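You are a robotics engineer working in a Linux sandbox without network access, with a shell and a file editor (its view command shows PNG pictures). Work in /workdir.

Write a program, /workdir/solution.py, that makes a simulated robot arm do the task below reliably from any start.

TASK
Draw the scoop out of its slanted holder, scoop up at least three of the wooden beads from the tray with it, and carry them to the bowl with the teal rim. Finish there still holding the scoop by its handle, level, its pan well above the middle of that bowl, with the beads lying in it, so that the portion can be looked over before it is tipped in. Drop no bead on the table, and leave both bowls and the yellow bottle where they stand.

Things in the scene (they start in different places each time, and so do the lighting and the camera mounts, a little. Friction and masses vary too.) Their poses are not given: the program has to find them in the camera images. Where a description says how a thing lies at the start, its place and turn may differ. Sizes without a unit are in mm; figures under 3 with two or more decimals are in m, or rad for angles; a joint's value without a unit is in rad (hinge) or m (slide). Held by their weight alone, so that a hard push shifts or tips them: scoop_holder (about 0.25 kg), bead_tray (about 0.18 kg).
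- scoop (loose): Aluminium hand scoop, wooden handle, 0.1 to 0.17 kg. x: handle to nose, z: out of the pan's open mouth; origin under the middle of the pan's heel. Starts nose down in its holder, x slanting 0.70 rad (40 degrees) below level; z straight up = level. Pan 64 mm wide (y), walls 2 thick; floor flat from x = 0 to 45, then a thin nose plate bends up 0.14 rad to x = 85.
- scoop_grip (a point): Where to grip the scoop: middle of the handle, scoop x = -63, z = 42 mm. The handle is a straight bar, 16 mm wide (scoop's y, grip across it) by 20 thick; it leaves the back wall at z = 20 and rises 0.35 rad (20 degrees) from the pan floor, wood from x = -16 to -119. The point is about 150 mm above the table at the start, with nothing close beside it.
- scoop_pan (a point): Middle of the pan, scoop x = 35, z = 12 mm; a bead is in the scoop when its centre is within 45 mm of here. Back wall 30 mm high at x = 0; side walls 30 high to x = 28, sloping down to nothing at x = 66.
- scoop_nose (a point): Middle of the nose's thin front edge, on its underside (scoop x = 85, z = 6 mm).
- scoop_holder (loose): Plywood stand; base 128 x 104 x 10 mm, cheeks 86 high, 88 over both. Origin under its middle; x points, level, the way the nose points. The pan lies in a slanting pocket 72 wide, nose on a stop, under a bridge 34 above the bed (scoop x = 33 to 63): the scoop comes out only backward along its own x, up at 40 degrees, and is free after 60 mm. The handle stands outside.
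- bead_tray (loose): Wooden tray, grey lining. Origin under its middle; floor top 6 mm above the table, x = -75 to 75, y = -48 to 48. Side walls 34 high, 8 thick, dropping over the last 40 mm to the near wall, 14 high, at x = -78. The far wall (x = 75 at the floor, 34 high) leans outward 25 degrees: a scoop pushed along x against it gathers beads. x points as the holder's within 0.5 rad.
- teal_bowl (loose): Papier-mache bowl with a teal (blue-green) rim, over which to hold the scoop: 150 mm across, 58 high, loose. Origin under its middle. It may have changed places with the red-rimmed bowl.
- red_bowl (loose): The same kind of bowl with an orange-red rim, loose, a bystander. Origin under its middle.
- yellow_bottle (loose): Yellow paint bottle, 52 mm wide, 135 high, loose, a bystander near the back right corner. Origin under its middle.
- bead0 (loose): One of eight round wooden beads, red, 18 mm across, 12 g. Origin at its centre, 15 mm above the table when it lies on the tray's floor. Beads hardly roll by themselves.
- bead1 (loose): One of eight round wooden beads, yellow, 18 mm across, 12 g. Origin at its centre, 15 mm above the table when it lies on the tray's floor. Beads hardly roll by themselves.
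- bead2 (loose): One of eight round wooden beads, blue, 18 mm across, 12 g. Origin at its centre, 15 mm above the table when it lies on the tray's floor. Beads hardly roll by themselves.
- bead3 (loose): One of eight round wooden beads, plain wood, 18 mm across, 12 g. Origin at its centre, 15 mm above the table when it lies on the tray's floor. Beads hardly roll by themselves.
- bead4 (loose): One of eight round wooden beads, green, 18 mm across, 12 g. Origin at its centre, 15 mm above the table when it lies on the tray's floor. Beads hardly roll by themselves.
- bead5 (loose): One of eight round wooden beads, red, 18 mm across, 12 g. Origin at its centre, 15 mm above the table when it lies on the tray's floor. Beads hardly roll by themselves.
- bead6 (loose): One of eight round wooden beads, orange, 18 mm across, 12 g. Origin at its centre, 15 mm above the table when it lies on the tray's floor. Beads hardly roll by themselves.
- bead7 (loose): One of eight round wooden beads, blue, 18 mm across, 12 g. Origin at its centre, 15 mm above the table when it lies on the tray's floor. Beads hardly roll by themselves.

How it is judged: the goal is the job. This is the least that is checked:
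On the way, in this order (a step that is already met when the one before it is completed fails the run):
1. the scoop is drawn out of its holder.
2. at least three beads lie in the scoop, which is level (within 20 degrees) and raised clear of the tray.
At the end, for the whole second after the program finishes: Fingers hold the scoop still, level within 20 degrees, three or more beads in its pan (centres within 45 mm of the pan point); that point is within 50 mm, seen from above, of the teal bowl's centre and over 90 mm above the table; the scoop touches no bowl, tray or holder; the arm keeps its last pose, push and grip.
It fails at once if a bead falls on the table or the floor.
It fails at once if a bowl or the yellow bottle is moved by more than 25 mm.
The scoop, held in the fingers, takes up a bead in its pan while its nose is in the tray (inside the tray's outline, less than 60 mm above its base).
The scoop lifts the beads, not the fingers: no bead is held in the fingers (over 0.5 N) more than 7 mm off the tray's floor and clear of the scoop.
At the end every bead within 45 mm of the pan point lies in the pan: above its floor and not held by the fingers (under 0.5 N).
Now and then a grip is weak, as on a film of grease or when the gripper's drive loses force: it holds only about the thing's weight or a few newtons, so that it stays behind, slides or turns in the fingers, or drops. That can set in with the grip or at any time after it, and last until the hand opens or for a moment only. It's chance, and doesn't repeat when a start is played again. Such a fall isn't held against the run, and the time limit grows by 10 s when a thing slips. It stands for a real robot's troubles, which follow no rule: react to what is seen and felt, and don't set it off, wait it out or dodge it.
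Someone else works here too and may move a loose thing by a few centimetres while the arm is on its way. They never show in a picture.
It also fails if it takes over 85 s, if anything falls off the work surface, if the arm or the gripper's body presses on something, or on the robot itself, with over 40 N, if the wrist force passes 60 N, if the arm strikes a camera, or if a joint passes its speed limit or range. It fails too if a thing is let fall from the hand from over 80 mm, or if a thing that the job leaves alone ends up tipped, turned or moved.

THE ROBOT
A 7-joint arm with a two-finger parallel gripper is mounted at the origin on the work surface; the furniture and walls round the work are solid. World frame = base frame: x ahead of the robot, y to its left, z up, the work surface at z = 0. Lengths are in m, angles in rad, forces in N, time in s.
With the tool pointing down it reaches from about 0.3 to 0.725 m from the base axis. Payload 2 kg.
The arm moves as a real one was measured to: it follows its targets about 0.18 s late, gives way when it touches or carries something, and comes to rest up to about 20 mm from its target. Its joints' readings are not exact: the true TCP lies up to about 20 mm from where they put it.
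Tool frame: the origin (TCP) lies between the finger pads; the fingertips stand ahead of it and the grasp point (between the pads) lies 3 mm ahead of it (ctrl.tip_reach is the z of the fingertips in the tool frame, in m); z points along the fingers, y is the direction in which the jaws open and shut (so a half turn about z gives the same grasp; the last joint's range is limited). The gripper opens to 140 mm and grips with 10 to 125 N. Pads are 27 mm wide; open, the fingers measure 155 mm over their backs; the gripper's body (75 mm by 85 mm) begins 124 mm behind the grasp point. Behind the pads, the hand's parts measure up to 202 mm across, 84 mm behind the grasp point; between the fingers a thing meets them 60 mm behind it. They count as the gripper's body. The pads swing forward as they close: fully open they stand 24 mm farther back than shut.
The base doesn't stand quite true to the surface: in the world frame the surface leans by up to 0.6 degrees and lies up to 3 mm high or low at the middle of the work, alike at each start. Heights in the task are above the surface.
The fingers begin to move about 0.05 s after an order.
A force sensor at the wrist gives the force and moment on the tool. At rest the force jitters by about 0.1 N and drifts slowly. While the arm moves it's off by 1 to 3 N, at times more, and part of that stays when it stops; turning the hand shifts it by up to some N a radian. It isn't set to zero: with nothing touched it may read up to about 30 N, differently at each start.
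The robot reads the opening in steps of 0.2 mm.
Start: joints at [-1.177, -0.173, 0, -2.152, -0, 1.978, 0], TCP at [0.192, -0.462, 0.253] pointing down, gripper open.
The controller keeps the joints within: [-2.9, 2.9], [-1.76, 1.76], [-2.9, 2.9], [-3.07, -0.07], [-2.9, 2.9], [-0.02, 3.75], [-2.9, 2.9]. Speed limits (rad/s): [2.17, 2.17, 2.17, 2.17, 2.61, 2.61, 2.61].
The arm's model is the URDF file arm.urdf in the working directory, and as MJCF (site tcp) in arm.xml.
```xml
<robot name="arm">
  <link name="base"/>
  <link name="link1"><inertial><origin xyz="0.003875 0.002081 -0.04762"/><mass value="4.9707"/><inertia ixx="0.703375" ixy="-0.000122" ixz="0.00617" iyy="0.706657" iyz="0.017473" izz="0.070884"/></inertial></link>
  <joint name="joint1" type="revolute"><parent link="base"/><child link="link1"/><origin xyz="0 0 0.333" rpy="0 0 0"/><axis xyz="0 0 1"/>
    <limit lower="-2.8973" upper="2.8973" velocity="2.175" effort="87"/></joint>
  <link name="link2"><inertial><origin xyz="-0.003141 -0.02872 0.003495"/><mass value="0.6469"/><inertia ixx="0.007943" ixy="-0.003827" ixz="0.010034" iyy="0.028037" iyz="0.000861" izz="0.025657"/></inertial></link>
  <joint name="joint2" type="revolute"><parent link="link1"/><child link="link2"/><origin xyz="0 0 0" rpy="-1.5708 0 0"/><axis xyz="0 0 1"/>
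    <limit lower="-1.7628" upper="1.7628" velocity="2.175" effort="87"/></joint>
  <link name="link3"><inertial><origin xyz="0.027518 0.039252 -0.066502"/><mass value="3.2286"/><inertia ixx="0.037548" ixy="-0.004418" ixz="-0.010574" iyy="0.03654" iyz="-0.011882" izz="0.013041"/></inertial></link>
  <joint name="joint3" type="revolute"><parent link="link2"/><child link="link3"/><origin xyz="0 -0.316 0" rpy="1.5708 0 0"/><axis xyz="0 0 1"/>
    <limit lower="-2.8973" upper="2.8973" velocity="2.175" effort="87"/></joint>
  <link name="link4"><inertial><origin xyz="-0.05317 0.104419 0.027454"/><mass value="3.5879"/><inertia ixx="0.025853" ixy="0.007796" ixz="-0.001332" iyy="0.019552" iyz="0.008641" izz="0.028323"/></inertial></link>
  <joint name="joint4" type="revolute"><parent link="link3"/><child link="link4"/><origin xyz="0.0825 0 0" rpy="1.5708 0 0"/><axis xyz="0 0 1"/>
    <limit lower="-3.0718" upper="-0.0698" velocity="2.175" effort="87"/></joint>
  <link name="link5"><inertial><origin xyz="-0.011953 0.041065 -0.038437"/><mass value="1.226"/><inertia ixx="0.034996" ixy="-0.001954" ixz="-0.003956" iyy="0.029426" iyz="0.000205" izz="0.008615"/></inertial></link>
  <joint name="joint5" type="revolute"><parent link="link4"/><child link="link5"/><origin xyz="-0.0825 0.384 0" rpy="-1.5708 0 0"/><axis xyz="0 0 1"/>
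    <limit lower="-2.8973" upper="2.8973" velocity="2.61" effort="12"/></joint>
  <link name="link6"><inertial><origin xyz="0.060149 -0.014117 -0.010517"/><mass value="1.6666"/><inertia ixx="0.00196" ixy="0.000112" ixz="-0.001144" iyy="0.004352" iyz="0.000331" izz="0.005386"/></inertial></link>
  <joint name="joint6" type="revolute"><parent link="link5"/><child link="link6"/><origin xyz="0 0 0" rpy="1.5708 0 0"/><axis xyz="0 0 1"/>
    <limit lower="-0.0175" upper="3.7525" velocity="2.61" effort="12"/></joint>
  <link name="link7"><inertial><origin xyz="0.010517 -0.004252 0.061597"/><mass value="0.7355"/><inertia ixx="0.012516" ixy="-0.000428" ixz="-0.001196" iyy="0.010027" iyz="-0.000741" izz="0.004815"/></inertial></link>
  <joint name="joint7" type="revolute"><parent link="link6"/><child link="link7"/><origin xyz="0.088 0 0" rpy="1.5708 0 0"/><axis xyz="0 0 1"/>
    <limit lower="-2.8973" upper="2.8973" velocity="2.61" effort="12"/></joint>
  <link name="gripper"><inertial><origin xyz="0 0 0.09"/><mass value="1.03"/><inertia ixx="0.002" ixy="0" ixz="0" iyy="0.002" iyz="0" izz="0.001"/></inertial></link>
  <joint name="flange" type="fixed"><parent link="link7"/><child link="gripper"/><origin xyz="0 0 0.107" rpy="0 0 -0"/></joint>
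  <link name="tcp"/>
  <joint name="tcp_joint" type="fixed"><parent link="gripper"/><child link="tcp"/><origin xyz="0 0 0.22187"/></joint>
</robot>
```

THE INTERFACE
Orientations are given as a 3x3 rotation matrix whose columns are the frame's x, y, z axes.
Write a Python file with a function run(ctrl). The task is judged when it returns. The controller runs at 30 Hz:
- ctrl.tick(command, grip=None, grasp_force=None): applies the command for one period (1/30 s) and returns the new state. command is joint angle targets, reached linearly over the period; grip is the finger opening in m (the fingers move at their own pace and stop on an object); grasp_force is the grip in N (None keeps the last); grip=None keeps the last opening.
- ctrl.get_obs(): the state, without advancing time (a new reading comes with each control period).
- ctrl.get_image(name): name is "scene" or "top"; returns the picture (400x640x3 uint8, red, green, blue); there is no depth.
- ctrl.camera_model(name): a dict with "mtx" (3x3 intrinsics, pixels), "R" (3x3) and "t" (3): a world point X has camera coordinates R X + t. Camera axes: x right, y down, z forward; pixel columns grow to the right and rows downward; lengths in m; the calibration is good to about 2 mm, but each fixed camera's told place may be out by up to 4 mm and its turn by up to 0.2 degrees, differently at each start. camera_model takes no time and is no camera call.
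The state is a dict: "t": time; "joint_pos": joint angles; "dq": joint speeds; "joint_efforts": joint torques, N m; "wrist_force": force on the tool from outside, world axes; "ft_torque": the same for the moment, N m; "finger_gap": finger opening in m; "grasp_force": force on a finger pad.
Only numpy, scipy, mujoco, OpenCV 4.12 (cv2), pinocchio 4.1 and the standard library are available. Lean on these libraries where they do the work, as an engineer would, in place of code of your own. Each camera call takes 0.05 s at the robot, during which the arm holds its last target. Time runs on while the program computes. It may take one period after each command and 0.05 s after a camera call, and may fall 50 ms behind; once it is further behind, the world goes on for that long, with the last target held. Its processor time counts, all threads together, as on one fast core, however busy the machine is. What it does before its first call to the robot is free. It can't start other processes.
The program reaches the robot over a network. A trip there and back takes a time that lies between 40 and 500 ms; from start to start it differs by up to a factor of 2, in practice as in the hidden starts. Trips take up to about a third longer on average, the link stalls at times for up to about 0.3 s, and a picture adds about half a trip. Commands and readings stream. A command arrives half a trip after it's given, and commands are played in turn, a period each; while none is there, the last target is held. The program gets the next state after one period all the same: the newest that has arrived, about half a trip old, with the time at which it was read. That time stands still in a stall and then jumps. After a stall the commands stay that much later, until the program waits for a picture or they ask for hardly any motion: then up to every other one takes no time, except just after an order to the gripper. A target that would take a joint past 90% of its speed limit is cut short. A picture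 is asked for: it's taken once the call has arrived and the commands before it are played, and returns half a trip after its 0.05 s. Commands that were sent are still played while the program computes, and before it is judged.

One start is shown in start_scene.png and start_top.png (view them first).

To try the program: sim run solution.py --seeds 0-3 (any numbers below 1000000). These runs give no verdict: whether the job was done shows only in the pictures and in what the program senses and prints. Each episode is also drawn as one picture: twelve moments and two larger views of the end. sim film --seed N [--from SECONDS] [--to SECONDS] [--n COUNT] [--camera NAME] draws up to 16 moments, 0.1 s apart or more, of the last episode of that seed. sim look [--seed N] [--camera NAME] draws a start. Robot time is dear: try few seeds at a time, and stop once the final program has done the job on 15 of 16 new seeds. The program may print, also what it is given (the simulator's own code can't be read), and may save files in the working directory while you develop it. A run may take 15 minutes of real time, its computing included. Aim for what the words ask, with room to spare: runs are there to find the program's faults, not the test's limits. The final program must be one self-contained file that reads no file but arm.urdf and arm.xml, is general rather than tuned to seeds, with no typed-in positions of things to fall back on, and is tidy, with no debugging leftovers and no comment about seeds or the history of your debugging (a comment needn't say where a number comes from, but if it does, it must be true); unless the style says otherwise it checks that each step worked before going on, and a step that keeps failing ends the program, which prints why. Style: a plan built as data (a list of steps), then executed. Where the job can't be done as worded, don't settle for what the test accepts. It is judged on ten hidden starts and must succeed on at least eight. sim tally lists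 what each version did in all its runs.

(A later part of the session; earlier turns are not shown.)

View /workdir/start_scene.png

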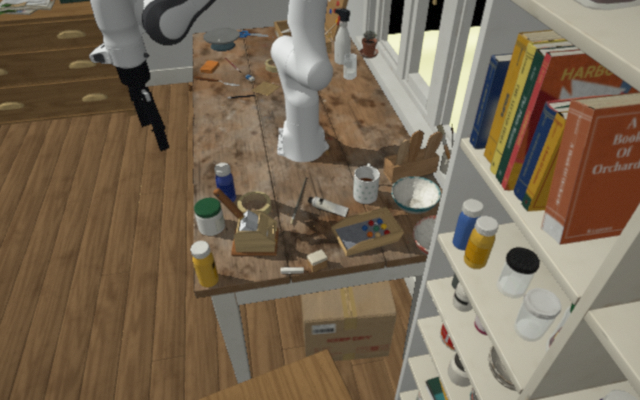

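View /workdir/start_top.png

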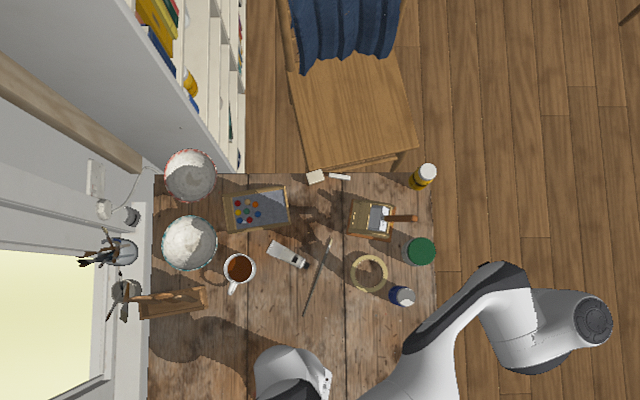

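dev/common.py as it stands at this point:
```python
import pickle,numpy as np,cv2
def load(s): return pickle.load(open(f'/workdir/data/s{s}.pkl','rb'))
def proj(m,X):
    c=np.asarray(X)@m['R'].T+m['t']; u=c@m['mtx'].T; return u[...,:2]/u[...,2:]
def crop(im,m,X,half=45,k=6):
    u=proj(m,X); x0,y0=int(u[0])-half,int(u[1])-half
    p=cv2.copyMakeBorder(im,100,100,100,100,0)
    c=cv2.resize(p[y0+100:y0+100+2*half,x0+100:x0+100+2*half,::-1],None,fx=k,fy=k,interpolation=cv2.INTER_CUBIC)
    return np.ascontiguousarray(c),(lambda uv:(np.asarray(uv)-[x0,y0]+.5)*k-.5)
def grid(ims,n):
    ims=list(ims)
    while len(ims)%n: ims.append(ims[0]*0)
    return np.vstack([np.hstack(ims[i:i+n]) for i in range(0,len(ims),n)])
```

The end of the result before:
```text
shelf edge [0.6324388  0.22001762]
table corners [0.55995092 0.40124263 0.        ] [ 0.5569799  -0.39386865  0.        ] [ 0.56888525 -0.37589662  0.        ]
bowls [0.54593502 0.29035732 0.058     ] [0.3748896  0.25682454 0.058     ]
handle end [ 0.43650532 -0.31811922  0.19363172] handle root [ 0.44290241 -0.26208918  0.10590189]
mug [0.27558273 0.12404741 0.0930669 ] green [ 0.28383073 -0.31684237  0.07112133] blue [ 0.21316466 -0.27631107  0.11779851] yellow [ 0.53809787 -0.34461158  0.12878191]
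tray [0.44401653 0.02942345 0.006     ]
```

```bash
cd /workdir; cat > dev/probe1.py <<'E'
import numpy as np, pickle, time, mujoco
from scipy.spatial.transform import Rotation as Rot
m=mujoco.MjModel.from_xml_path('arm.xml'); d=mujoco.MjData(m)
def fk(q):
    d.qpos[:]=q; mujoco.mj_kinematics(m,d); return d.site_xpos[0].copy(), d.site_xmat[0].reshape(3,3).copy()
def ik(p,R,q):
    q=q.copy(); J=np.zeros((6,7))
    for i in range(6):
        p0,R0=fk(q); mujoco.mj_comPos(m,d); mujoco.mj_jacSite(m,d,J[:3],J[3:],0)
        e=np.r_[p-p0,Rot.from_matrix(R@R0.T).as_rotvec()]
        q+=J.T@np.linalg.solve(J@J.T+1e-5*np.eye(6),e)
    return q
def tool(yaw,tilt):
    return Rot.from_euler('ZY',[yaw,tilt]).as_matrix()@np.diag([-1,1,-1.])
def run(ctrl):
    log=[]; pics=[]
    S={'q':np.array([-1.177,-0.173,0,-2.152,0,1.978,0])}
    def tick(g=None):
        o=ctrl.tick(S['q'],grip=g); log.append((S['q'].copy(),o))
    def move(p,R,T,g=None,wait=0.0):
        p0,R0=fk(S['q']); w=Rot.from_matrix(R@R0.T).as_rotvec(); n=int(T*30)
        for i in range(1,n+1):
            s=i/n; s=s*s*(3-2*s)
            S['q']=ik(p0+s*(np.array(p)-p0),Rot.from_rotvec(s*w).as_matrix()@R0,S['q']); tick(g)
        for i in range(int(wait*30)): tick()
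    def snap():
        P={c:ctrl.get_image(c) for c in('top','scene')}
        P.update({c+'_cam':ctrl.camera_model(c) for c in('top','scene')}); P['obs']=ctrl.get_obs(); pics.append(P)
    Y=np.pi/2
    move([.44,-.29,.26],tool(Y,.3),2.5,.06,1.2); snap()
    move([.44,-.29,.26],tool(Y,0),1,.04,1); snap()
    move([.44,-.15,.22],tool(Y,-.3),1.5,.016,1); snap()
    move([.45,-.06,.12],tool(Y,0),2,None,1); snap()
    for dp in ([0,0,-.005],[0,0,-.01],[0,0,-.02],[0,0,0],[.005,0,0],[.01,0,0],[.02,0,0],[0,0,0]):
        move(np.array([.45,-.06,.12])+dp,tool(Y,0),.3,None,.8)
    move([.45,.04,.12],tool(Y,0),3,None,1)
    move([.45,.04,.18],tool(Y,-.7),2,None,1); snap()
    move([.50,.2,.2],tool(Y-.3,-.4),2,.06,1); snap()
    n=f'data/p1_{time.time():.2f}.pkl'
    pickle.dump((log,pics),open(n,'wb')); print(n)
E
sim run dev/probe1.py --seeds 2-3
```

```text
seed 2: ran (36.44 s, 0.08 s of it while the program computed)
  peaks (forces smoothed over 0.04 s; joint_speed as a share of its limit): {'wrist_N': 0.74, 'joint_speed': 0.27}
  printed:
    data/p1_1799216894.05.pkl
seed 3: ran (36.78 s)
  peaks (forces smoothed over 0.04 s; joint_speed as a share of its limit): {'wrist_N': 0.75, 'joint_speed': 0.27}
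  printed:
    data/p1_1799216896.52.pkl
seed 2 drawn, picture: /workdir/pics/film_26_2.png
seed 3 drawn, picture: /workdir/pics/film_26_3.png
2 run
```

```bash
cd /workdir; mv data/p1_1799216894.05.pkl data/p1_2.pkl; mv data/p1_1799216896.52.pkl data/p1_3.pkl; python -c "import matplotlib" ; cat >> dev/common.py <<'E'
def plot(series,path,W=1800,H=230):
    """series: list of (title, t, array[n,k])"""
    out=[]; C=[(0,0,220),(0,160,0),(220,0,0),(0,160,200),(200,0,200),(200,160,0),(0,0,0)]
    for title,t,y in series:
        y=np.asarray(y,float).reshape(len(t),-1); im=np.full((H,W,3),255,np.uint8)
        lo,hi=np.nanmin(y),np.nanmax(y); hi+=1e-9
        X=lambda t_:(60+(t_-t[0])/(t[-1]-t[0])*(W-70)); Y=lambda v:H-15-(v-lo)/(hi-lo)*(H-30)
        for s in range(int(t[0])+1,int(t[-1])+1):
            cv2.line(im,(int(X(s)),0),(int(X(s)),H),(230,230,230)); cv2.putText(im,str(s),(int(X(s)),H-2),0,.35,(0,0,0))
        st=10**np.floor(np.log10((hi-lo)/2)); st*=1 if (hi-lo)/st<8 else 2
        for v in np.arange(np.ceil(lo/st)*st,hi,st):
            cv2.line(im,(60,int(Y(v))),(W,int(Y(v))),(215,215,215)); cv2.putText(im,f'{v:.3g}',(2,int(Y(v))+4),0,.4,(0,0,0))
        for k in range(y.shape[1]): cv2.polylines(im,[np.c_[X(np.array(t)),Y(y[:,k])].astype(np.int32)],False,C[k%7],1,cv2.LINE_AA)
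        cv2.putText(im,title,(70,14),0,.5,(0,0,0)); out.append(im)
    cv2.imwrite(path,np.vstack(out))
E
python - <<'E'
import sys; sys.path.insert(0,'dev')
from common import *; from probe1 import fk
log,pics=pickle.load(open('data/p1_2.pkl','rb'))
t=np.array([o['t'] for q,o in log]); qc=np.array([q for q,o in log]); q=np.array([o['joint_pos'] for q,o in log])
pc=np.array([fk(x)[0] for x in qc]); p=np.array([fk(x)[0] for x in q])
F=np.array([o['wrist_force'] for q,o in log]);M=np.array([o['ft_torque'] for q,o in log])
plot([('perr mm',t,np.clip((p-pc)*1e3,-25,25)),('qerr',t,np.clip(q-qc,-.04,.04)),('F',t,F-F[0]),('M',t,M-M[0]),('gap',t,[o['finger_gap'] for q,o in log]),('eff',t,[o['joint_efforts'] for q,o in log])],'/tmp/a.png')
ims=[]
for c in('top','scene'):
  for P in pics:
    pp,R=fk(P['obs']['joint_pos']); im,f=crop(P[c],P[c+'_cam'],pp,55,3)
    g=P['obs']['finger_gap']/2
    for s in(-1,1):
        pts=np.array([[x,s*g,z] for x,z in((-.0135,-.04),(.0135,-.04),(.0135,.022),(-.0135,.022))])@R.T+pp
        cv2.polylines(im,[f(proj(P[c+'_cam'],pts)).astype(np.int32)],True,(0,255,0),1)
    ims.append(im)
cv2.imwrite('/tmp/b.png',grid(ims,6))
E
```

View /tmp/a.png

View /tmp/b.png

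View /workdir/pics/film_26_2.png

```text
Traceback (most recent call last):
  File "<string>", line 1, in <module>
    import matplotlib
ModuleNotFoundError: No module named 'matplotlib'
```

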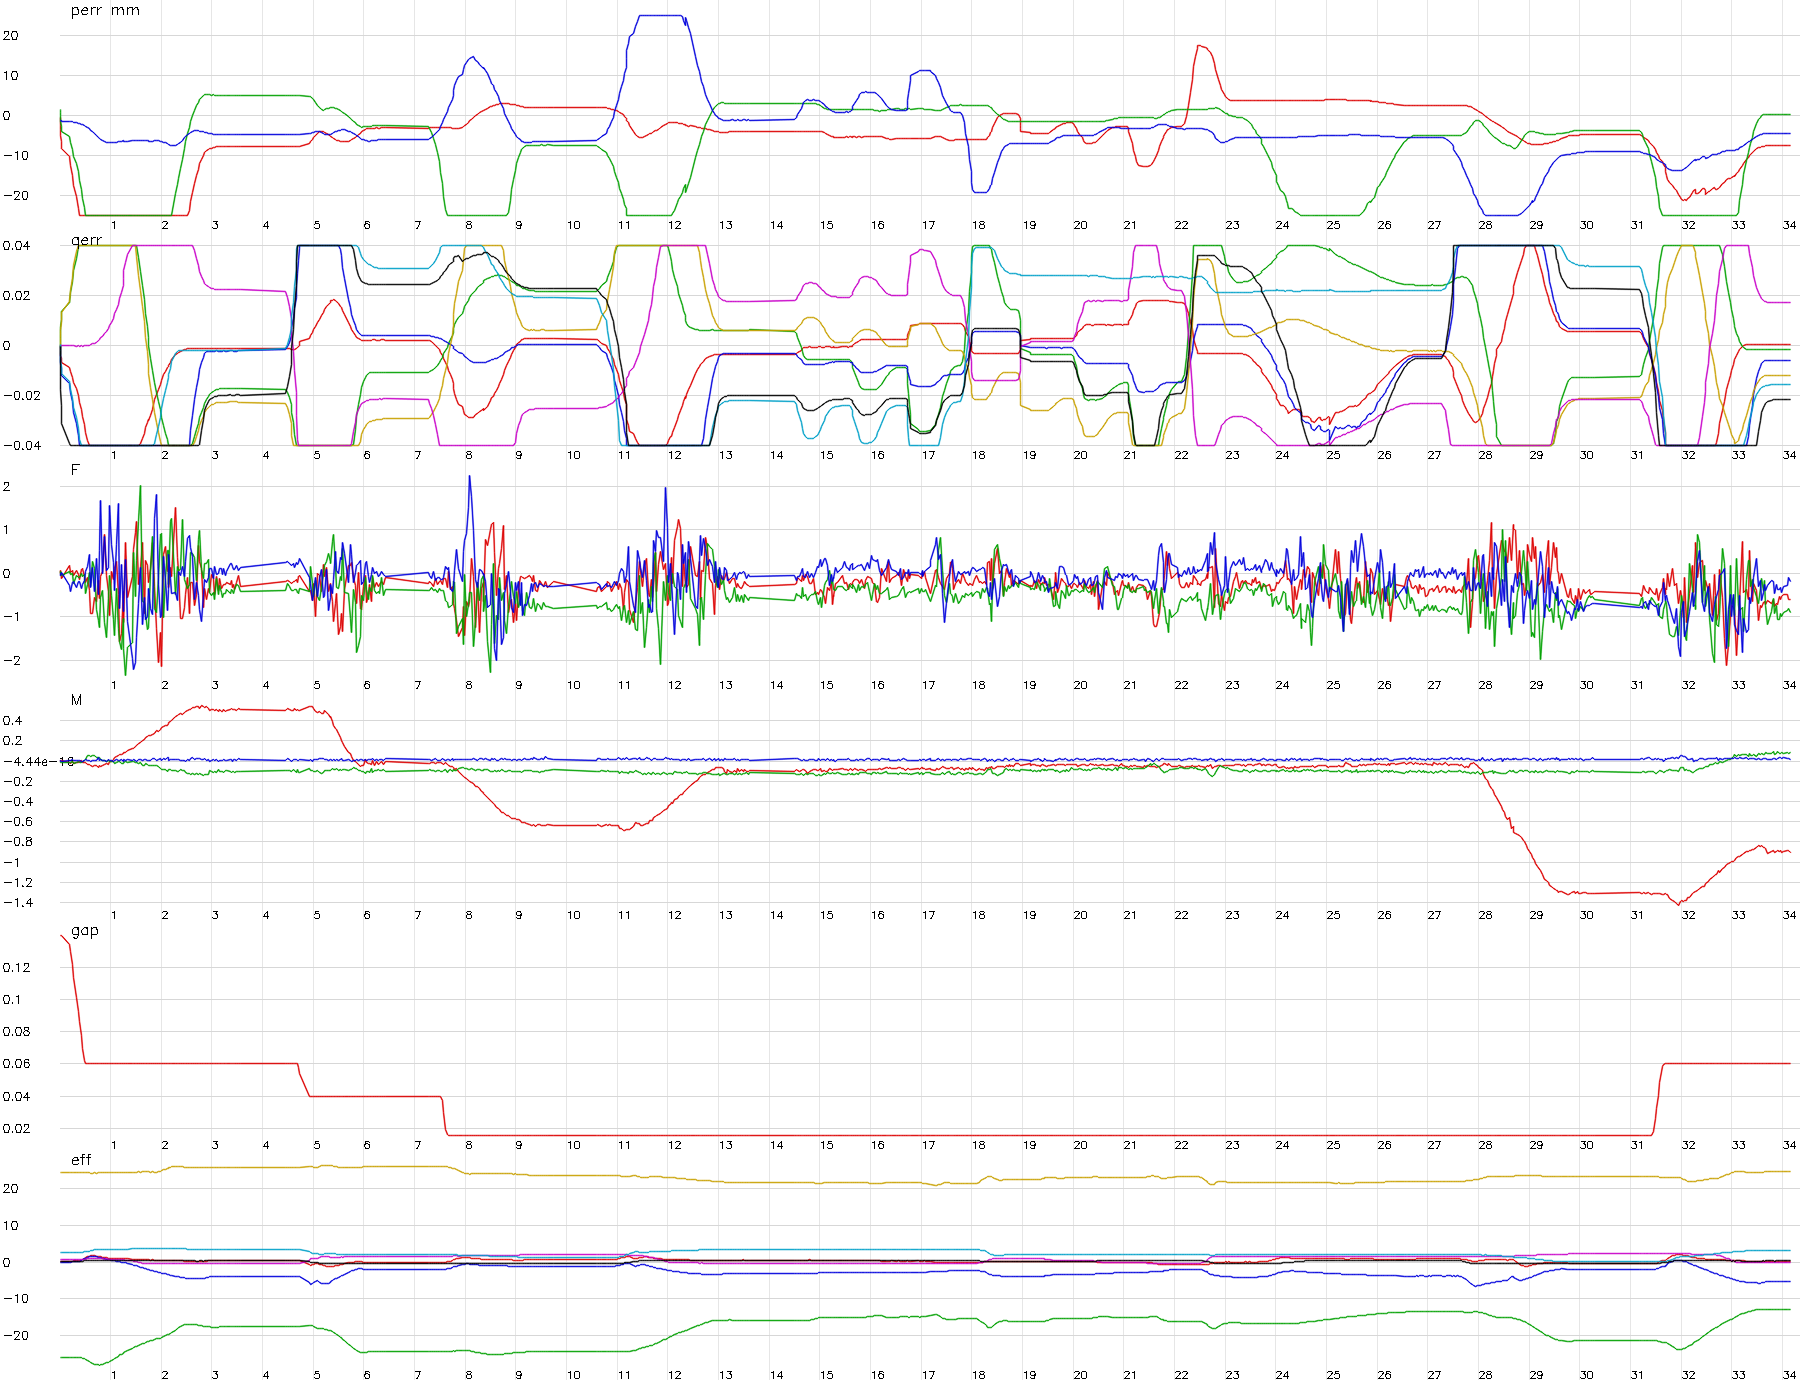

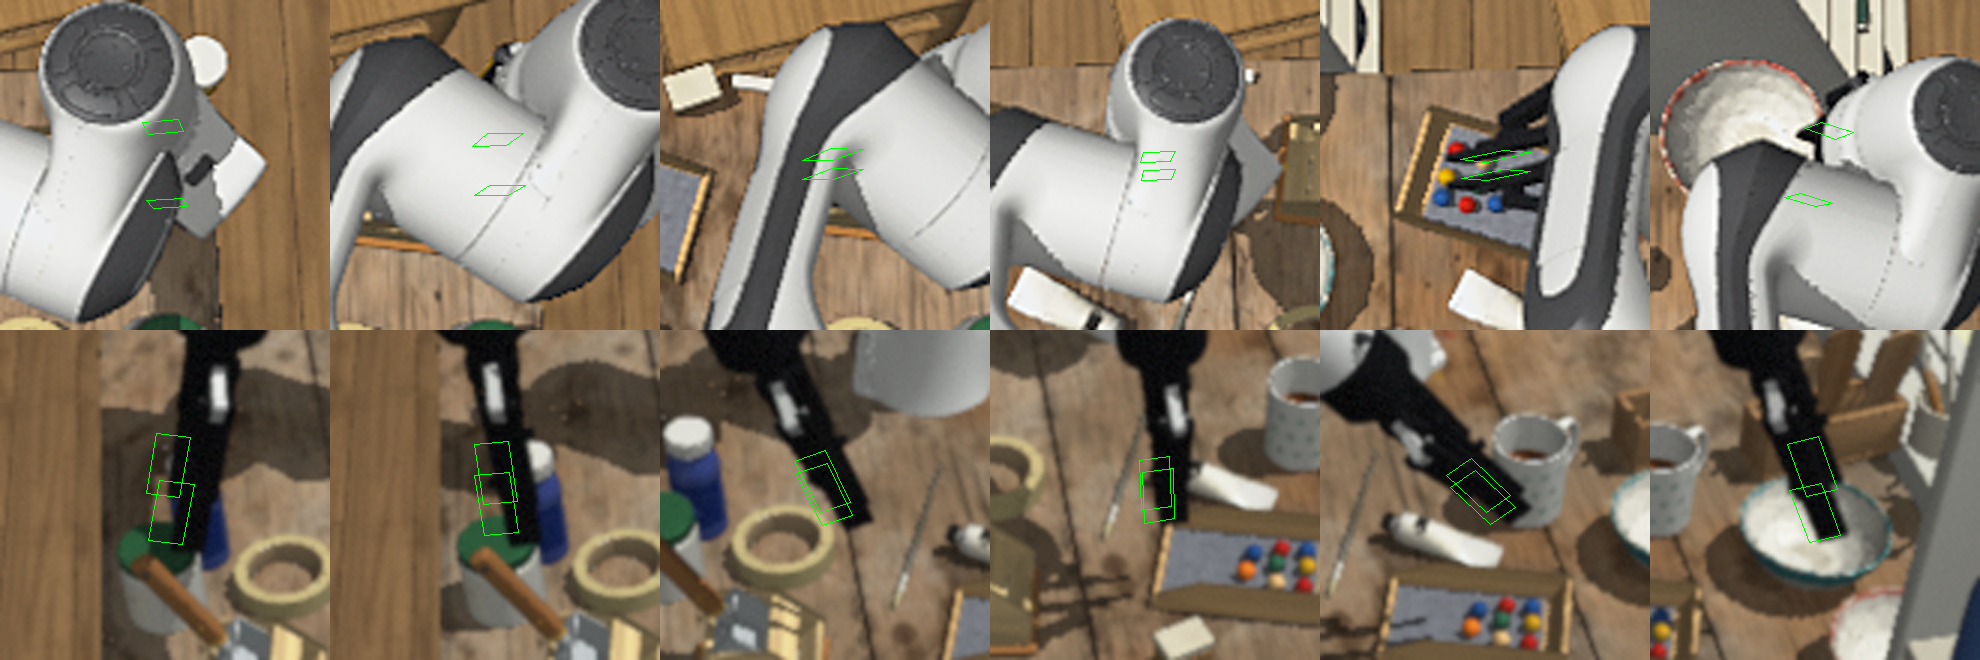

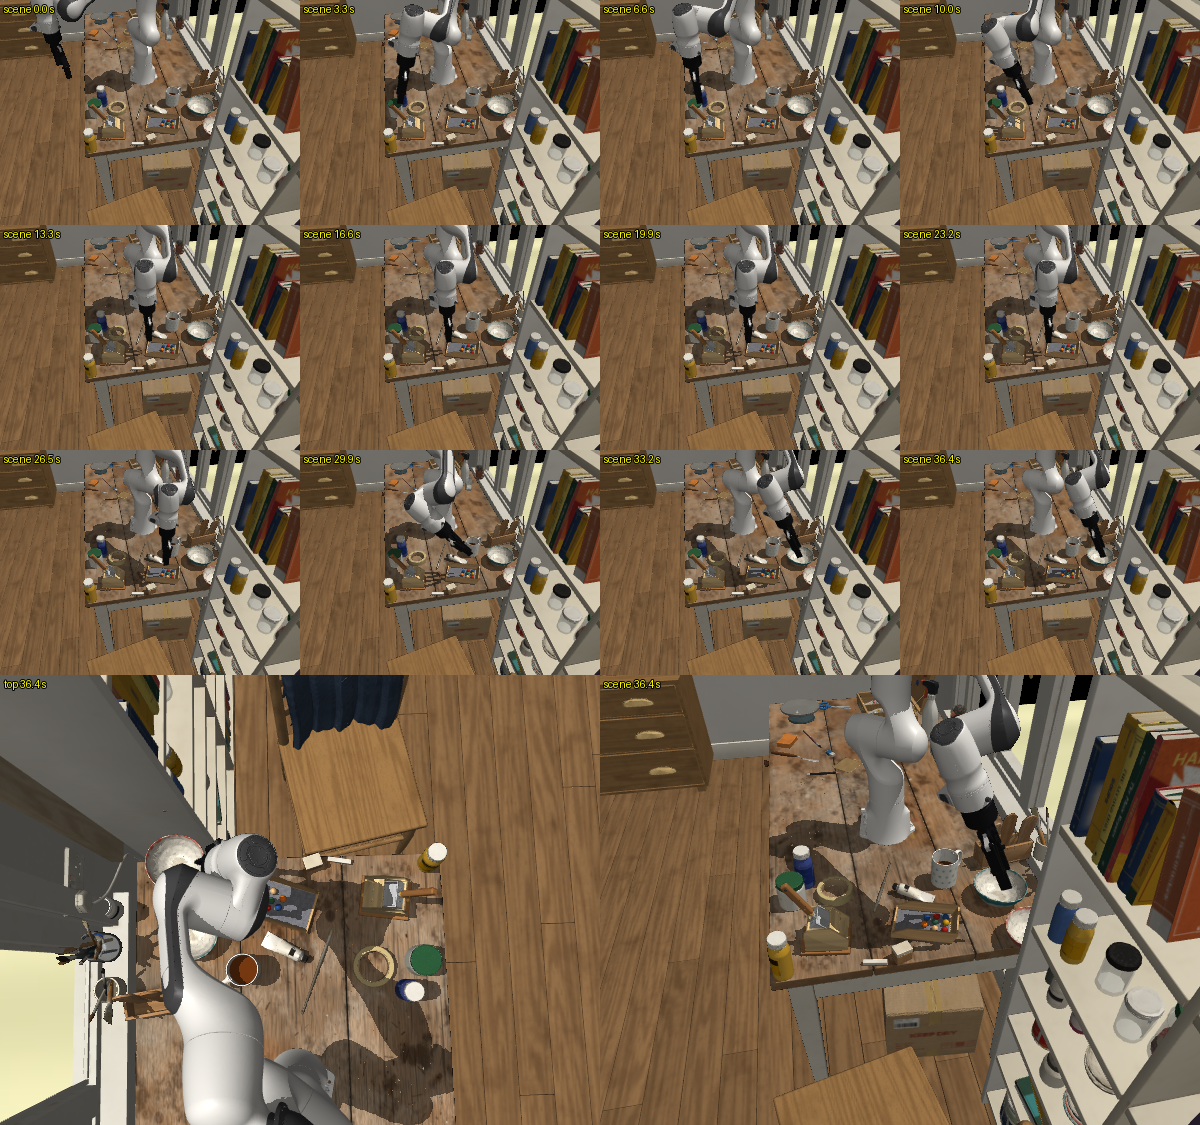

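```bash
cd /workdir; cat > dev/ident.py <<'E'
import sys; sys.path.insert(0,'dev')
from common import *; from probe1 import *
np.set_printoptions(precision=3,suppress=True,linewidth=160)
from scipy.optimize import least_squares
def grav(q):
    d.qpos[:]=q; d.qvel[:]=0; mujoco.mj_forward(m,d); J=np.zeros((6,7)); mujoco.mj_jacSite(m,d,J[:3],J[3:],0); return d.qfrc_bias.copy(),J
for s in (2,3):
    log,pics=pickle.load(open(f'data/p1_{s}.pkl','rb'))
    t=np.array([o['t'] for q,o in log]); qc=np.array([q for q,o in log]); q=np.array([o['joint_pos'] for q,o in log]); tau=np.array([o['joint_efforts'] for q,o in log]); dq=np.array([o['dq'] for q,o in log])
    G,J=map(np.array,zip(*[grav(x) for x in q]))
    R=np.array([fk(x)[1] for x in q])
    best=None
    for lag in range(2,14):
        I=np.arange(20,len(t))
        e=qc[I-lag]-q[I]
        def model(p):
            Jf=J[I].copy(); r=-R[I][:,:,2]*p[18]
            Jf[:,:3]+=np.cross(Jf[:,3:].transpose(0,2,1),r[:,None]).transpose(0,2,1)
            Kx=np.repeat(p[14:16],3); Dx=np.repeat(p[16:18],3)
            w=Kx*np.einsum('nij,nj->ni',Jf,e)-Dx*np.einsum('nij,nj->ni',Jf,dq[I])
            return p[:7]*e-p[7:14]*dq[I]+np.einsum('nij,ni->nj',Jf,w)+np.einsum('nij,i->nj',J[I][:,:3],[0,0,p[19]])+p[20:27]
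        r=least_squares(lambda p:(model(p)-(tau-G)[I]).ravel(),np.r_[40,30,50,25,35,25,10,4,6,5,5,3,2,1,750,15,37,2,.2,0,np.zeros(7)],loss='soft_l1',f_scale=.1,max_nfev=20)
        if best is None or r.cost<best[0]: best=(r.cost,lag,r.x,np.median(abs(r.fun)))
    print(best)
    if s==2:
        from scipy.ndimage import uniform_filter1d as uf
        plot([(f'tau-g {j}, dq*10',t,np.c_[(tau-G)[:,j],np.clip(uf(dq[:,j],3)*20,-1,1)]) for j in range(7)],'/tmp/a.png',H=190)
    print('dt',np.unique(np.round(np.diff(t),3),return_counts=True))
E
python dev/ident.py
```

View /tmp/a.png

```text
(np.float64(64.05999536452589), 11, array([ 34.896,  32.68 ,  48.715,  29.446,  35.226,  25.505,  10.773,   3.541,   7.282,   6.678,   5.157,   3.162,   2.883,   1.628, 272.907,   9.81 ,  26.862,
         0.583,   0.197,   0.131,   0.131,   0.081,   0.214,   0.047,   0.004,  -0.039,   0.074]), np.float64(0.07335869601390543))
dt (array([0.   , 0.008, 0.017, 0.025, 0.033, 0.042, 0.05 , 0.058, 0.067, 0.075, 0.083, 0.092, 0.1  , 0.108, 0.125, 0.15 , 0.158, 0.175, 0.183, 0.85 , 0.858,
       0.883, 0.892, 0.9  ]), array([ 53,  24,  56,  70, 554,  43,  39,  16,   9,   8,   4,   2,   6,   3,   2,   1,   1,   1,   2,   1,   1,   1,   1,   1]))
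(np.float64(42.09704043663087), 11, array([ 36.897,  29.881,  50.868,  26.997,  35.293,  25.053,  10.347,   3.947,   5.581,   7.365,   5.913,   3.869,   2.886,   1.444, 348.293,  12.448,  41.541,
         1.868,   0.207,  -0.117,   0.093,   0.088,   0.166,   0.045,   0.016,  -0.057,   0.08 ]), np.float64(0.04651940418403999))
dt (array([0.   , 0.008, 0.017, 0.025, 0.033, 0.042, 0.05 , 0.058, 0.067, 0.075, 0.083, 0.092, 0.1  , 0.108, 0.117, 0.175, 0.858, 0.958, 0.967, 1.025, 1.058]), array([ 28,  22,  56,  72, 598,  46,  20,  19,  10,   8,   3,   6,   3,   1,   1,   1,   1,   1,   1,   1,   1]))
```

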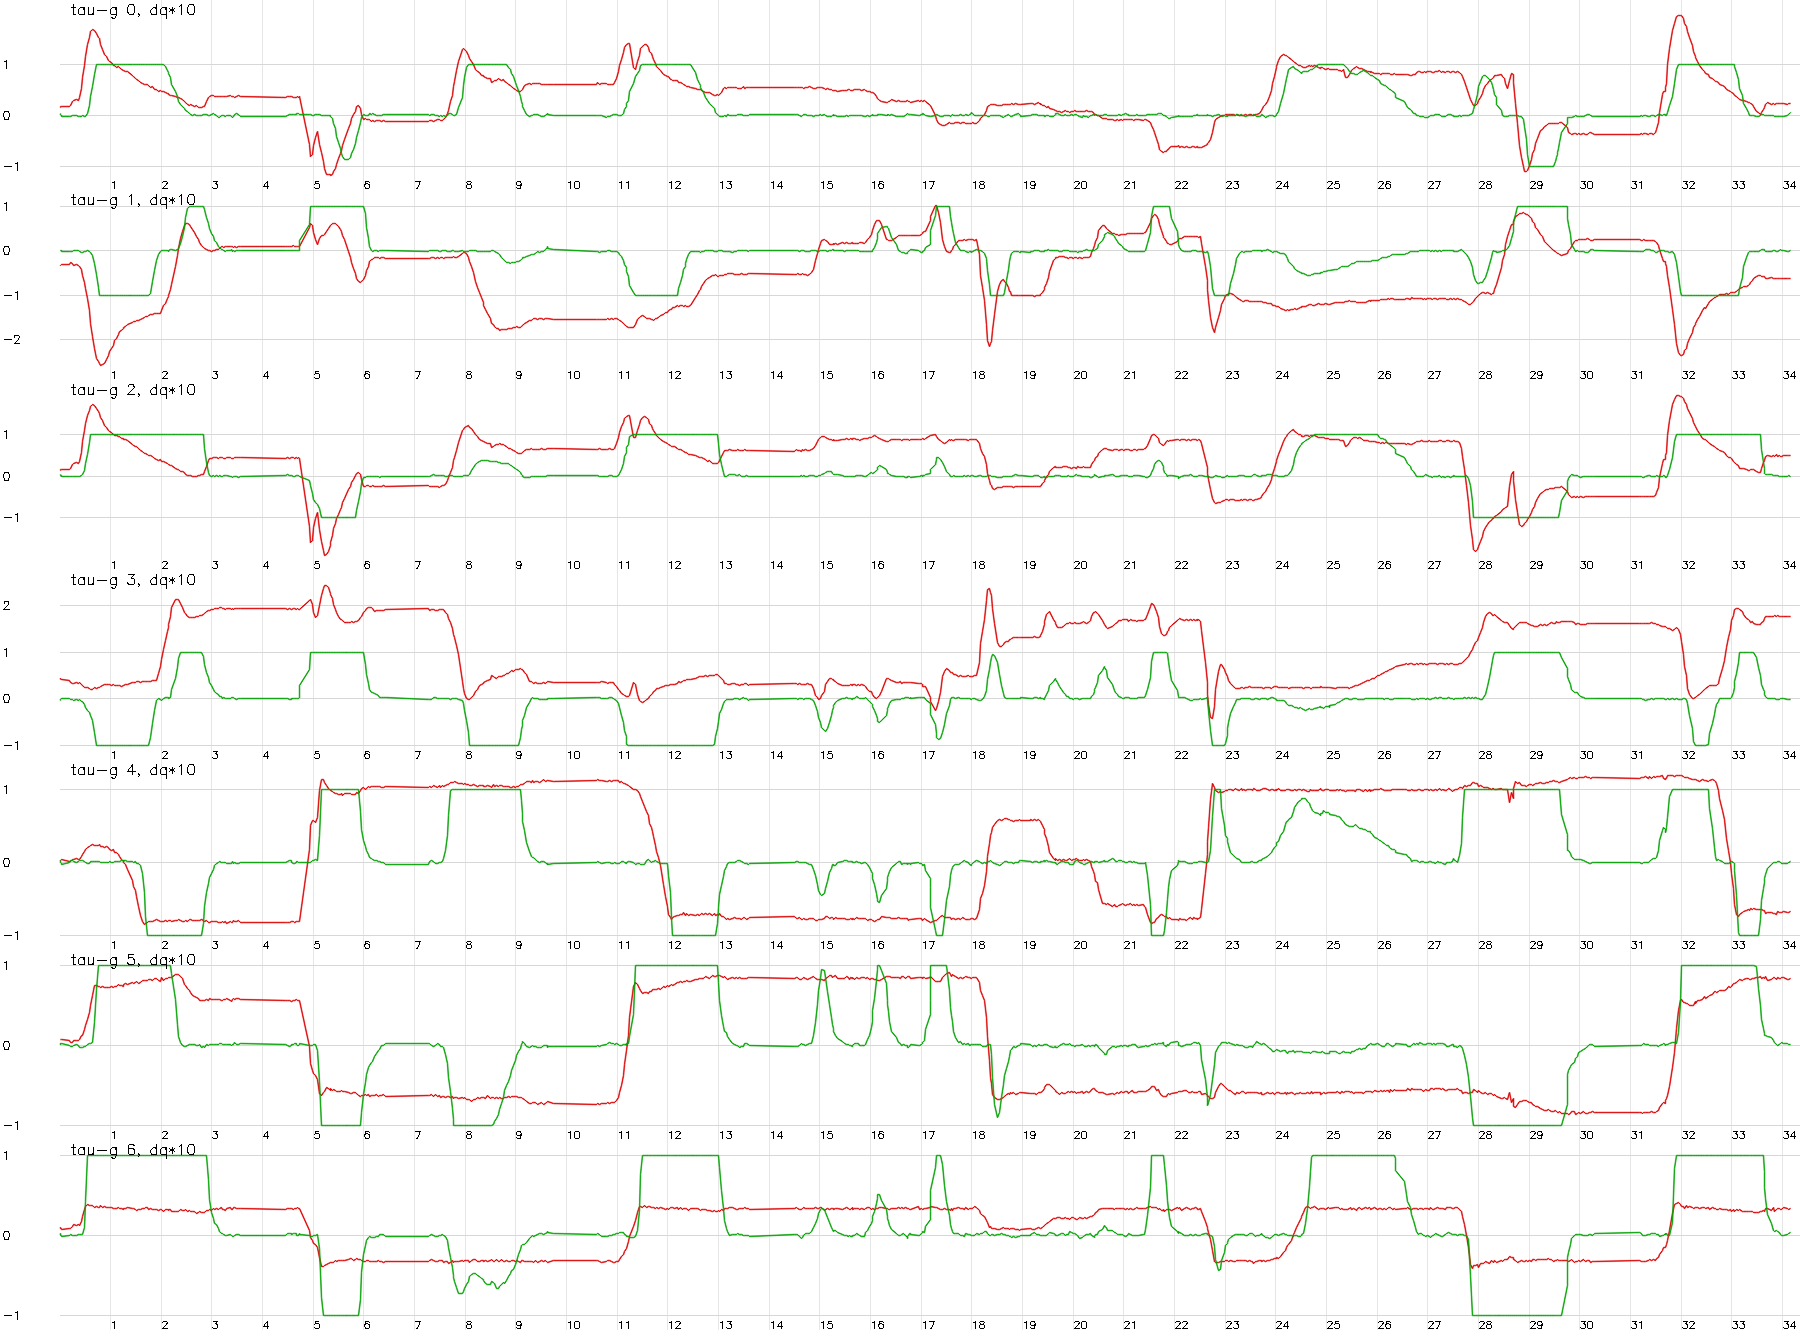

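```bash
cd /workdir; cat > dev/vis.py <<'E'
import sys; sys.path.insert(0,'dev')
from common import *; from probe1 import *
np.set_printoptions(precision=2,suppress=True,linewidth=160)
CAPS=[(3,(0,0,-.25),(0,0,-.07),.065),(3,(0,0,-.07),(.0825,.04,0),.06),(4,(0,0,-.06),(0,0,.06),.06),(4,(0,0,.03),(-.0825,.1,0),.06),
(5,(0,0,-.28),(0,0,-.21),.06),(5,(0,.04,-.2),(0,.085,-.08),.04),(5,(0,.085,-.08),(0,.075,0),.05),(6,(0,0,-.08),(0,0,.01),.05),(6,(0,0,0),(.088,0,0),.05),(7,(0,0,-.05),(0,0,.09),.05),(8,(0,0,0),(0,0,.09),.045)]
def caps(q):
    fk(q); return [(d.xpos[b]+d.xmat[b].reshape(3,3)@a,d.xpos[b]+d.xmat[b].reshape(3,3)@c,r) for b,a,c,r in CAPS]
def clear(q,X,C):
    v=(C-X)/np.linalg.norm(C-X); best=9
    for a,b,r in caps(q):
        P=np.linspace(a,b,10)-X; best=min(best,np.linalg.norm(P-np.outer(P@v,v),axis=1).min()-r)
    return best
def ik3(p,R,q3,q=None):
    q=np.array([np.arctan2(p[1],p[0])-q3,0,q3,-2.2,0,2.2,1.5]); J=np.zeros((7,7)); J[6,2]=1
    for i in range(60):
        p0,R0=fk(q); mujoco.mj_comPos(m,d); mujoco.mj_jacSite(m,d,J[:3],J[3:6],0)
        e=np.r_[p-p0,Rot.from_matrix(R@R0.T).as_rotvec(),q3-q[2]]
        q+=.5*np.linalg.solve(J.T@J+1e-4*np.eye(7),J.T@e)
    return q,np.linalg.norm(e)
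if __name__=='__main__':
    log,pics=pickle.load(open('data/p1_2.pkl','rb')); ims=[]
    for P in pics:
        im=P['top'][...,::-1].copy(); M=P['top_cam']; ov=im.copy()
        for a,b,r in caps(P['obs']['joint_pos']):
            for X in np.linspace(a,b,12):
                cv2.circle(ov,tuple(proj(M,X).astype(int)),int(r*506/(M['R']@X+M['t'])[2]),(0,255,0),-1)
        ims.append(cv2.addWeighted(im,.7,ov,.3,0)); print(P['obs']['joint_pos'])
    cv2.imwrite('/tmp/a.png',grid(ims,3))
    C=np.array([.29,0,1.42]); Y=np.pi/2
    for name,p,yaw,tilt,fw in (('cal',[.44,-.27,.28],Y,-.6,0),('cal',[.44,-.3,.28],Y,-.4,0),('cal',[.44,-.2,.28],Y,-.6,0),('hover',[.45,-.08,.16],Y,-.55,.07),('hover',[.45,-.08,.16],Y+.4,-.55,.07),('hover',[.45,-.08,.16],Y-.4,-.55,.07),('full',[.45,.0,.14],Y,-.75,.07),('bowl',[.52,.2,.18],Y-.3,-.6,.07),('bowl',[.38,.16,.18],Y,-.6,.07),('grasp',[.44,-.28,.15],Y,.15,0)):
        print(name,p,yaw,tilt)
        for q3 in (-1.2,-.8,-.4,0,.4,.8,1.2):
            q,e=ik3(np.array(p),tool(yaw,tilt),q3); X=np.array(p)+fw*np.array([np.cos(yaw),np.sin(yaw),-.4])
            fk(q); el=d.xpos[4].copy()
            print('   ',q,'%.3f clear %.3f'%(e,clear(q,X,C)),el)
E
python dev/vis.py
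```

View /tmp/a.png

```text
[-1.04 -0.28  0.55 -2.27 -0.13  2.16  1.14]
[-1.05 -0.12  0.46 -2.08  0.03  1.98  0.97]
[-0.99 -0.13  0.47 -2.18  0.32  1.9   0.93]
[-0.89 -0.2   0.75 -2.49  0.21  2.31  1.27]
[-0.82 -0.1   0.5  -2.37  0.72  1.92  0.87]
[-0.67 -0.26  0.86 -2.37  0.75  2.23  1.59]
cal [0.44, -0.27, 0.28] 1.5707963267948966 -0.6
    [ 0.11  0.54 -1.2  -1.55  0.77  1.2   0.47] 0.000 clear -0.001 [ 0.2  -0.06  0.59]
    [-0.15  0.36 -0.8  -1.57  0.59  1.31  0.59] 0.000 clear 0.032 [ 0.15 -0.08  0.61]
    [-0.47  0.28 -0.4  -1.58  0.49  1.37  0.67] 0.000 clear 0.050 [ 0.13 -0.1   0.61]
    [-0.81  0.26 -0.   -1.59  0.4   1.41  0.73] 0.000 clear 0.053 [ 0.11 -0.12  0.62]
    [-1.16  0.28  0.4  -1.6   0.32  1.44  0.8 ] 0.000 clear 0.053 [ 0.09 -0.13  0.62]
    [-1.49  0.35  0.8  -1.6   0.21  1.47  0.88] 0.000 clear 0.053 [ 0.07 -0.16  0.61]
    [-1.76  0.53  1.2  -1.61  0.01  1.49  1.04] 0.000 clear 0.053 [ 0.04 -0.2   0.59]
cal [0.44, -0.3, 0.28] 1.5707963267948966 -0.4
    [ 0.23  0.4  -1.2  -1.63  0.59  1.43  0.54] 0.000 clear -0.023 [ 0.16 -0.04  0.61]
    [-0.06  0.25 -0.8  -1.65  0.43  1.5   0.65] 0.000 clear -0.001 [ 0.13 -0.07  0.63]
    [-0.41  0.19 -0.4  -1.65  0.35  1.53  0.72] 0.000 clear 0.005 [ 0.11 -0.08  0.63]
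    [-0.77  0.18  0.   -1.66  0.28  1.55  0.76] 0.000 clear 0.008 [ 0.1  -0.1   0.63]
    [-1.13  0.19  0.4  -1.66  0.22  1.57  0.81] 0.000 clear 0.012 [ 0.09 -0.11  0.63]
    [-1.49  0.24  0.8  -1.67  0.14  1.58  0.87] 0.000 clear 0.020 [ 0.07 -0.13  0.63]
    [-1.79  0.39  1.2  -1.67 -0.03  1.59  1.  ] 0.000 clear 0.037 [ 0.04 -0.16  0.61]
cal [0.44, -0.2, 0.28] 1.5707963267948966 -0.6
    [ 0.36  0.26 -1.2  -1.79  0.62  1.39  0.64] 0.000 clear 0.027 [ 0.13 -0.03  0.63]
    [ 0.03  0.15 -0.8  -1.8   0.52  1.46  0.72] 0.000 clear 0.043 [ 0.11 -0.06  0.64]
    [-0.34  0.11 -0.4  -1.81  0.47  1.48  0.76] 0.000 clear 0.046 [ 0.09 -0.07  0.64]
    [-0.72  0.11 -0.   -1.81  0.44  1.5   0.78] 0.000 clear 0.048 [ 0.09 -0.08  0.64]
    [-1.1   0.11  0.4  -1.81  0.4   1.51  0.81] 0.000 clear 0.048 [ 0.08 -0.08  0.64]
    [-1.48  0.15  0.8  -1.82  0.36  1.53  0.85] 0.000 clear 0.048 [ 0.07 -0.1   0.64]
    [-1.82  0.25  1.2  -1.82  0.26  1.56  0.94] 0.000 clear 0.048 [ 0.05 -0.12  0.63]
hover [0.45, -0.08, 0.16] 1.5707963267948966 -0.55
    [ 0.72  0.01 -1.2  -2.24  0.53  1.92  0.82] 0.000 clear 0.062 [ 0.08 -0.04  0.65]
    [ 0.32  0.01 -0.8  -2.24  0.52  1.92  0.82] 0.000 clear 0.062 [ 0.08 -0.04  0.65]
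    [-0.08  0.01 -0.4  -2.25  0.52  1.92  0.83] 0.000 clear 0.063 [ 0.07 -0.04  0.65]
    [-0.48  0.   -0.   -2.25  0.52  1.93  0.83] 0.000 clear 0.063 [ 0.07 -0.04  0.65]
    [-0.88  0.01  0.4  -2.25  0.52  1.93  0.83] 0.000 clear 0.063 [ 0.07 -0.04  0.65]
    [-1.28  0.01  0.8  -2.25  0.51  1.93  0.83] 0.000 clear 0.063 [ 0.07 -0.04  0.65]
    [-1.68  0.01  1.2  -2.25  0.51  1.93  0.83] 0.000 clear 0.064 [ 0.07 -0.04  0.65]
hover [0.45, -0.08, 0.16] 1.9707963267948965 -0.55
    [ 0.68  0.38 -1.2  -2.01  0.64  1.61  0.38] 0.000 clear 0.001 [0.16 0.03 0.62]
    [ 0.34  0.21 -0.8  -2.03  0.49  1.7   0.5 ] 0.000 clear 0.033 [ 0.14 -0.02  0.63]
    [-0.04  0.16 -0.4  -2.03  0.42  1.73  0.56] 0.000 clear 0.047 [ 0.13 -0.04  0.63]
    [-0.42  0.15 -0.   -2.04  0.37  1.75  0.6 ] 0.000 clear 0.056 [ 0.12 -0.05  0.63]
    [-0.81  0.16  0.4  -2.04  0.32  1.77  0.64] 0.000 clear 0.064 [ 0.11 -0.07  0.63]
    [-1.18  0.21  0.8  -2.05  0.24  1.79  0.7 ] 0.000 clear 0.068 [ 0.1  -0.09  0.63]
    [-1.54  0.37  1.2  -2.05  0.07  1.82  0.84] 0.000 clear 0.079 [ 0.08 -0.14  0.62]
hover [0.45, -0.08, 0.16] 1.1707963267948966 -0.55
    [ 0.74 -0.48 -1.2  -2.51  0.14  2.3   1.46] 0.000 clear 0.089 [-0.04 -0.14  0.63]
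    [ 0.33 -0.24 -0.8  -2.49  0.48  2.22  1.2 ] 0.000 clear 0.085 [-0.   -0.06  0.65]
    [-0.08 -0.18 -0.4  -2.48  0.59  2.17  1.12] 0.000 clear 0.080 [ 0.02 -0.03  0.66]
    [-0.49 -0.16 -0.   -2.47  0.66  2.13  1.07] 0.000 clear 0.073 [ 0.03 -0.01  0.66]
    [-0.9  -0.18  0.4  -2.46  0.73  2.09  1.02] 0.000 clear 0.065 [0.04 0.   0.66]
    [-1.32 -0.23  0.8  -2.45  0.81  2.03  0.96] 0.000 clear 0.056 [0.05 0.03 0.65]
    [-1.78 -0.48  1.2  -2.42  1.02  1.82  0.82] 0.000 clear 0.034 [0.1  0.1  0.63]
full [0.45, 0.0, 0.14] 1.5707963267948966 -0.75
    [ 0.75  0.18 -1.2  -2.29  0.84  1.8   0.65] 0.000 clear 0.097 [0.11 0.   0.64]
    [ 0.37  0.09 -0.8  -2.3   0.77  1.87  0.7 ] 0.000 clear 0.106 [ 0.1  -0.02  0.64]
    [-0.03  0.07 -0.4  -2.31  0.74  1.89  0.72] 0.000 clear 0.108 [ 0.1  -0.03  0.64]
    [-0.42  0.06  0.   -2.31  0.72  1.91  0.74] 0.000 clear 0.109 [ 0.09 -0.04  0.64]
    [-0.82  0.07  0.4  -2.31  0.7   1.92  0.75] 0.000 clear 0.109 [ 0.09 -0.05  0.64]
    [-1.21  0.09  0.8  -2.31  0.67  1.94  0.78] 0.000 clear 0.109 [ 0.09 -0.06  0.64]
    [-1.6   0.16  1.2  -2.32  0.59  1.99  0.83] 0.000 clear 0.109 [ 0.07 -0.08  0.64]
bowl [0.52, 0.2, 0.18] 1.2707963267948965 -0.6
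    [ 1.38 -0.31 -1.2  -2.45  0.45  2.57  1.67] 0.000 clear 0.062 [ 0.06 -0.08  0.64]
    [ 0.97 -0.15 -0.8  -2.42  0.72  2.47  1.49] 0.000 clear 0.047 [ 0.05 -0.03  0.65]
    [ 0.56 -0.11 -0.4  -2.41  0.8   2.43  1.44] 0.000 clear 0.042 [ 0.05 -0.01  0.66]
    [ 0.15 -0.1  -0.   -2.41  0.85  2.4   1.41] 0.000 clear 0.039 [0.05 0.01 0.66]
    [-0.25 -0.11  0.4  -2.4   0.89  2.37  1.38] 0.000 clear 0.036 [0.05 0.02 0.66]
    [-0.67 -0.14  0.8  -2.39  0.96  2.32  1.34] 0.000 clear 0.033 [0.05 0.04 0.65]
    [-1.1  -0.28  1.2  -2.38  1.1   2.2   1.26] 0.000 clear 0.026 [0.04 0.09 0.64]
bowl [0.38, 0.16, 0.18] 1.5707963267948966 -0.6
    [ 1.18 -0.98 -1.2  -2.7  -0.4   2.3   1.99] 0.000 clear 0.073 [-0.02 -0.26  0.53]
    [ 0.82 -0.58 -0.8  -2.71  0.27  2.33  1.49] 0.000 clear 0.073 [-0.04 -0.13  0.63]
    [ 0.43 -0.44 -0.4  -2.69  0.56  2.24  1.27] 0.000 clear 0.060 [-0.05 -0.06  0.65]
    [ 0.02 -0.4  -0.   -2.67  0.73  2.14  1.14] 0.000 clear 0.050 [-0.05 -0.    0.66]
    [-0.41 -0.43  0.4  -2.65  0.88  2.02  1.03] 0.000 clear 0.042 [-0.04  0.05  0.65]
    [-0.86 -0.57  0.8  -2.63  1.04  1.83  0.91] 0.000 clear 0.022 [-0.04  0.13  0.63]
    [-1.55 -1.44  1.2  -2.56  1.52  0.97  0.66] 0.057 clear -0.024 [0.07 0.31 0.4 ]
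grasp [0.44, -0.28, 0.15] 1.5707963267948966 0.15
    [ 0.71 -0.17 -1.2  -2.32 -0.39  2.29  1.34] 0.000 clear -0.037 [ 0.03 -0.07  0.65]
    [ 0.3  -0.09 -0.8  -2.33 -0.27  2.32  1.25] 0.000 clear -0.040 [ 0.04 -0.05  0.65]
    [-0.1  -0.07 -0.4  -2.33 -0.22  2.33  1.21] 0.000 clear -0.042 [ 0.05 -0.04  0.65]
    [-0.51 -0.06 -0.   -2.33 -0.18  2.33  1.19] 0.000 clear -0.042 [ 0.05 -0.03  0.65]
    [-0.91 -0.07  0.4  -2.33 -0.14  2.34  1.16] 0.000 clear -0.043 [ 0.06 -0.02  0.65]
    [-1.31 -0.09  0.8  -2.33 -0.09  2.34  1.12] 0.000 clear -0.044 [ 0.06 -0.01  0.65]
    [-1.72 -0.18  1.2  -2.33  0.05  2.34  1.02] 0.000 clear -0.045 [0.08 0.02 0.65]
```

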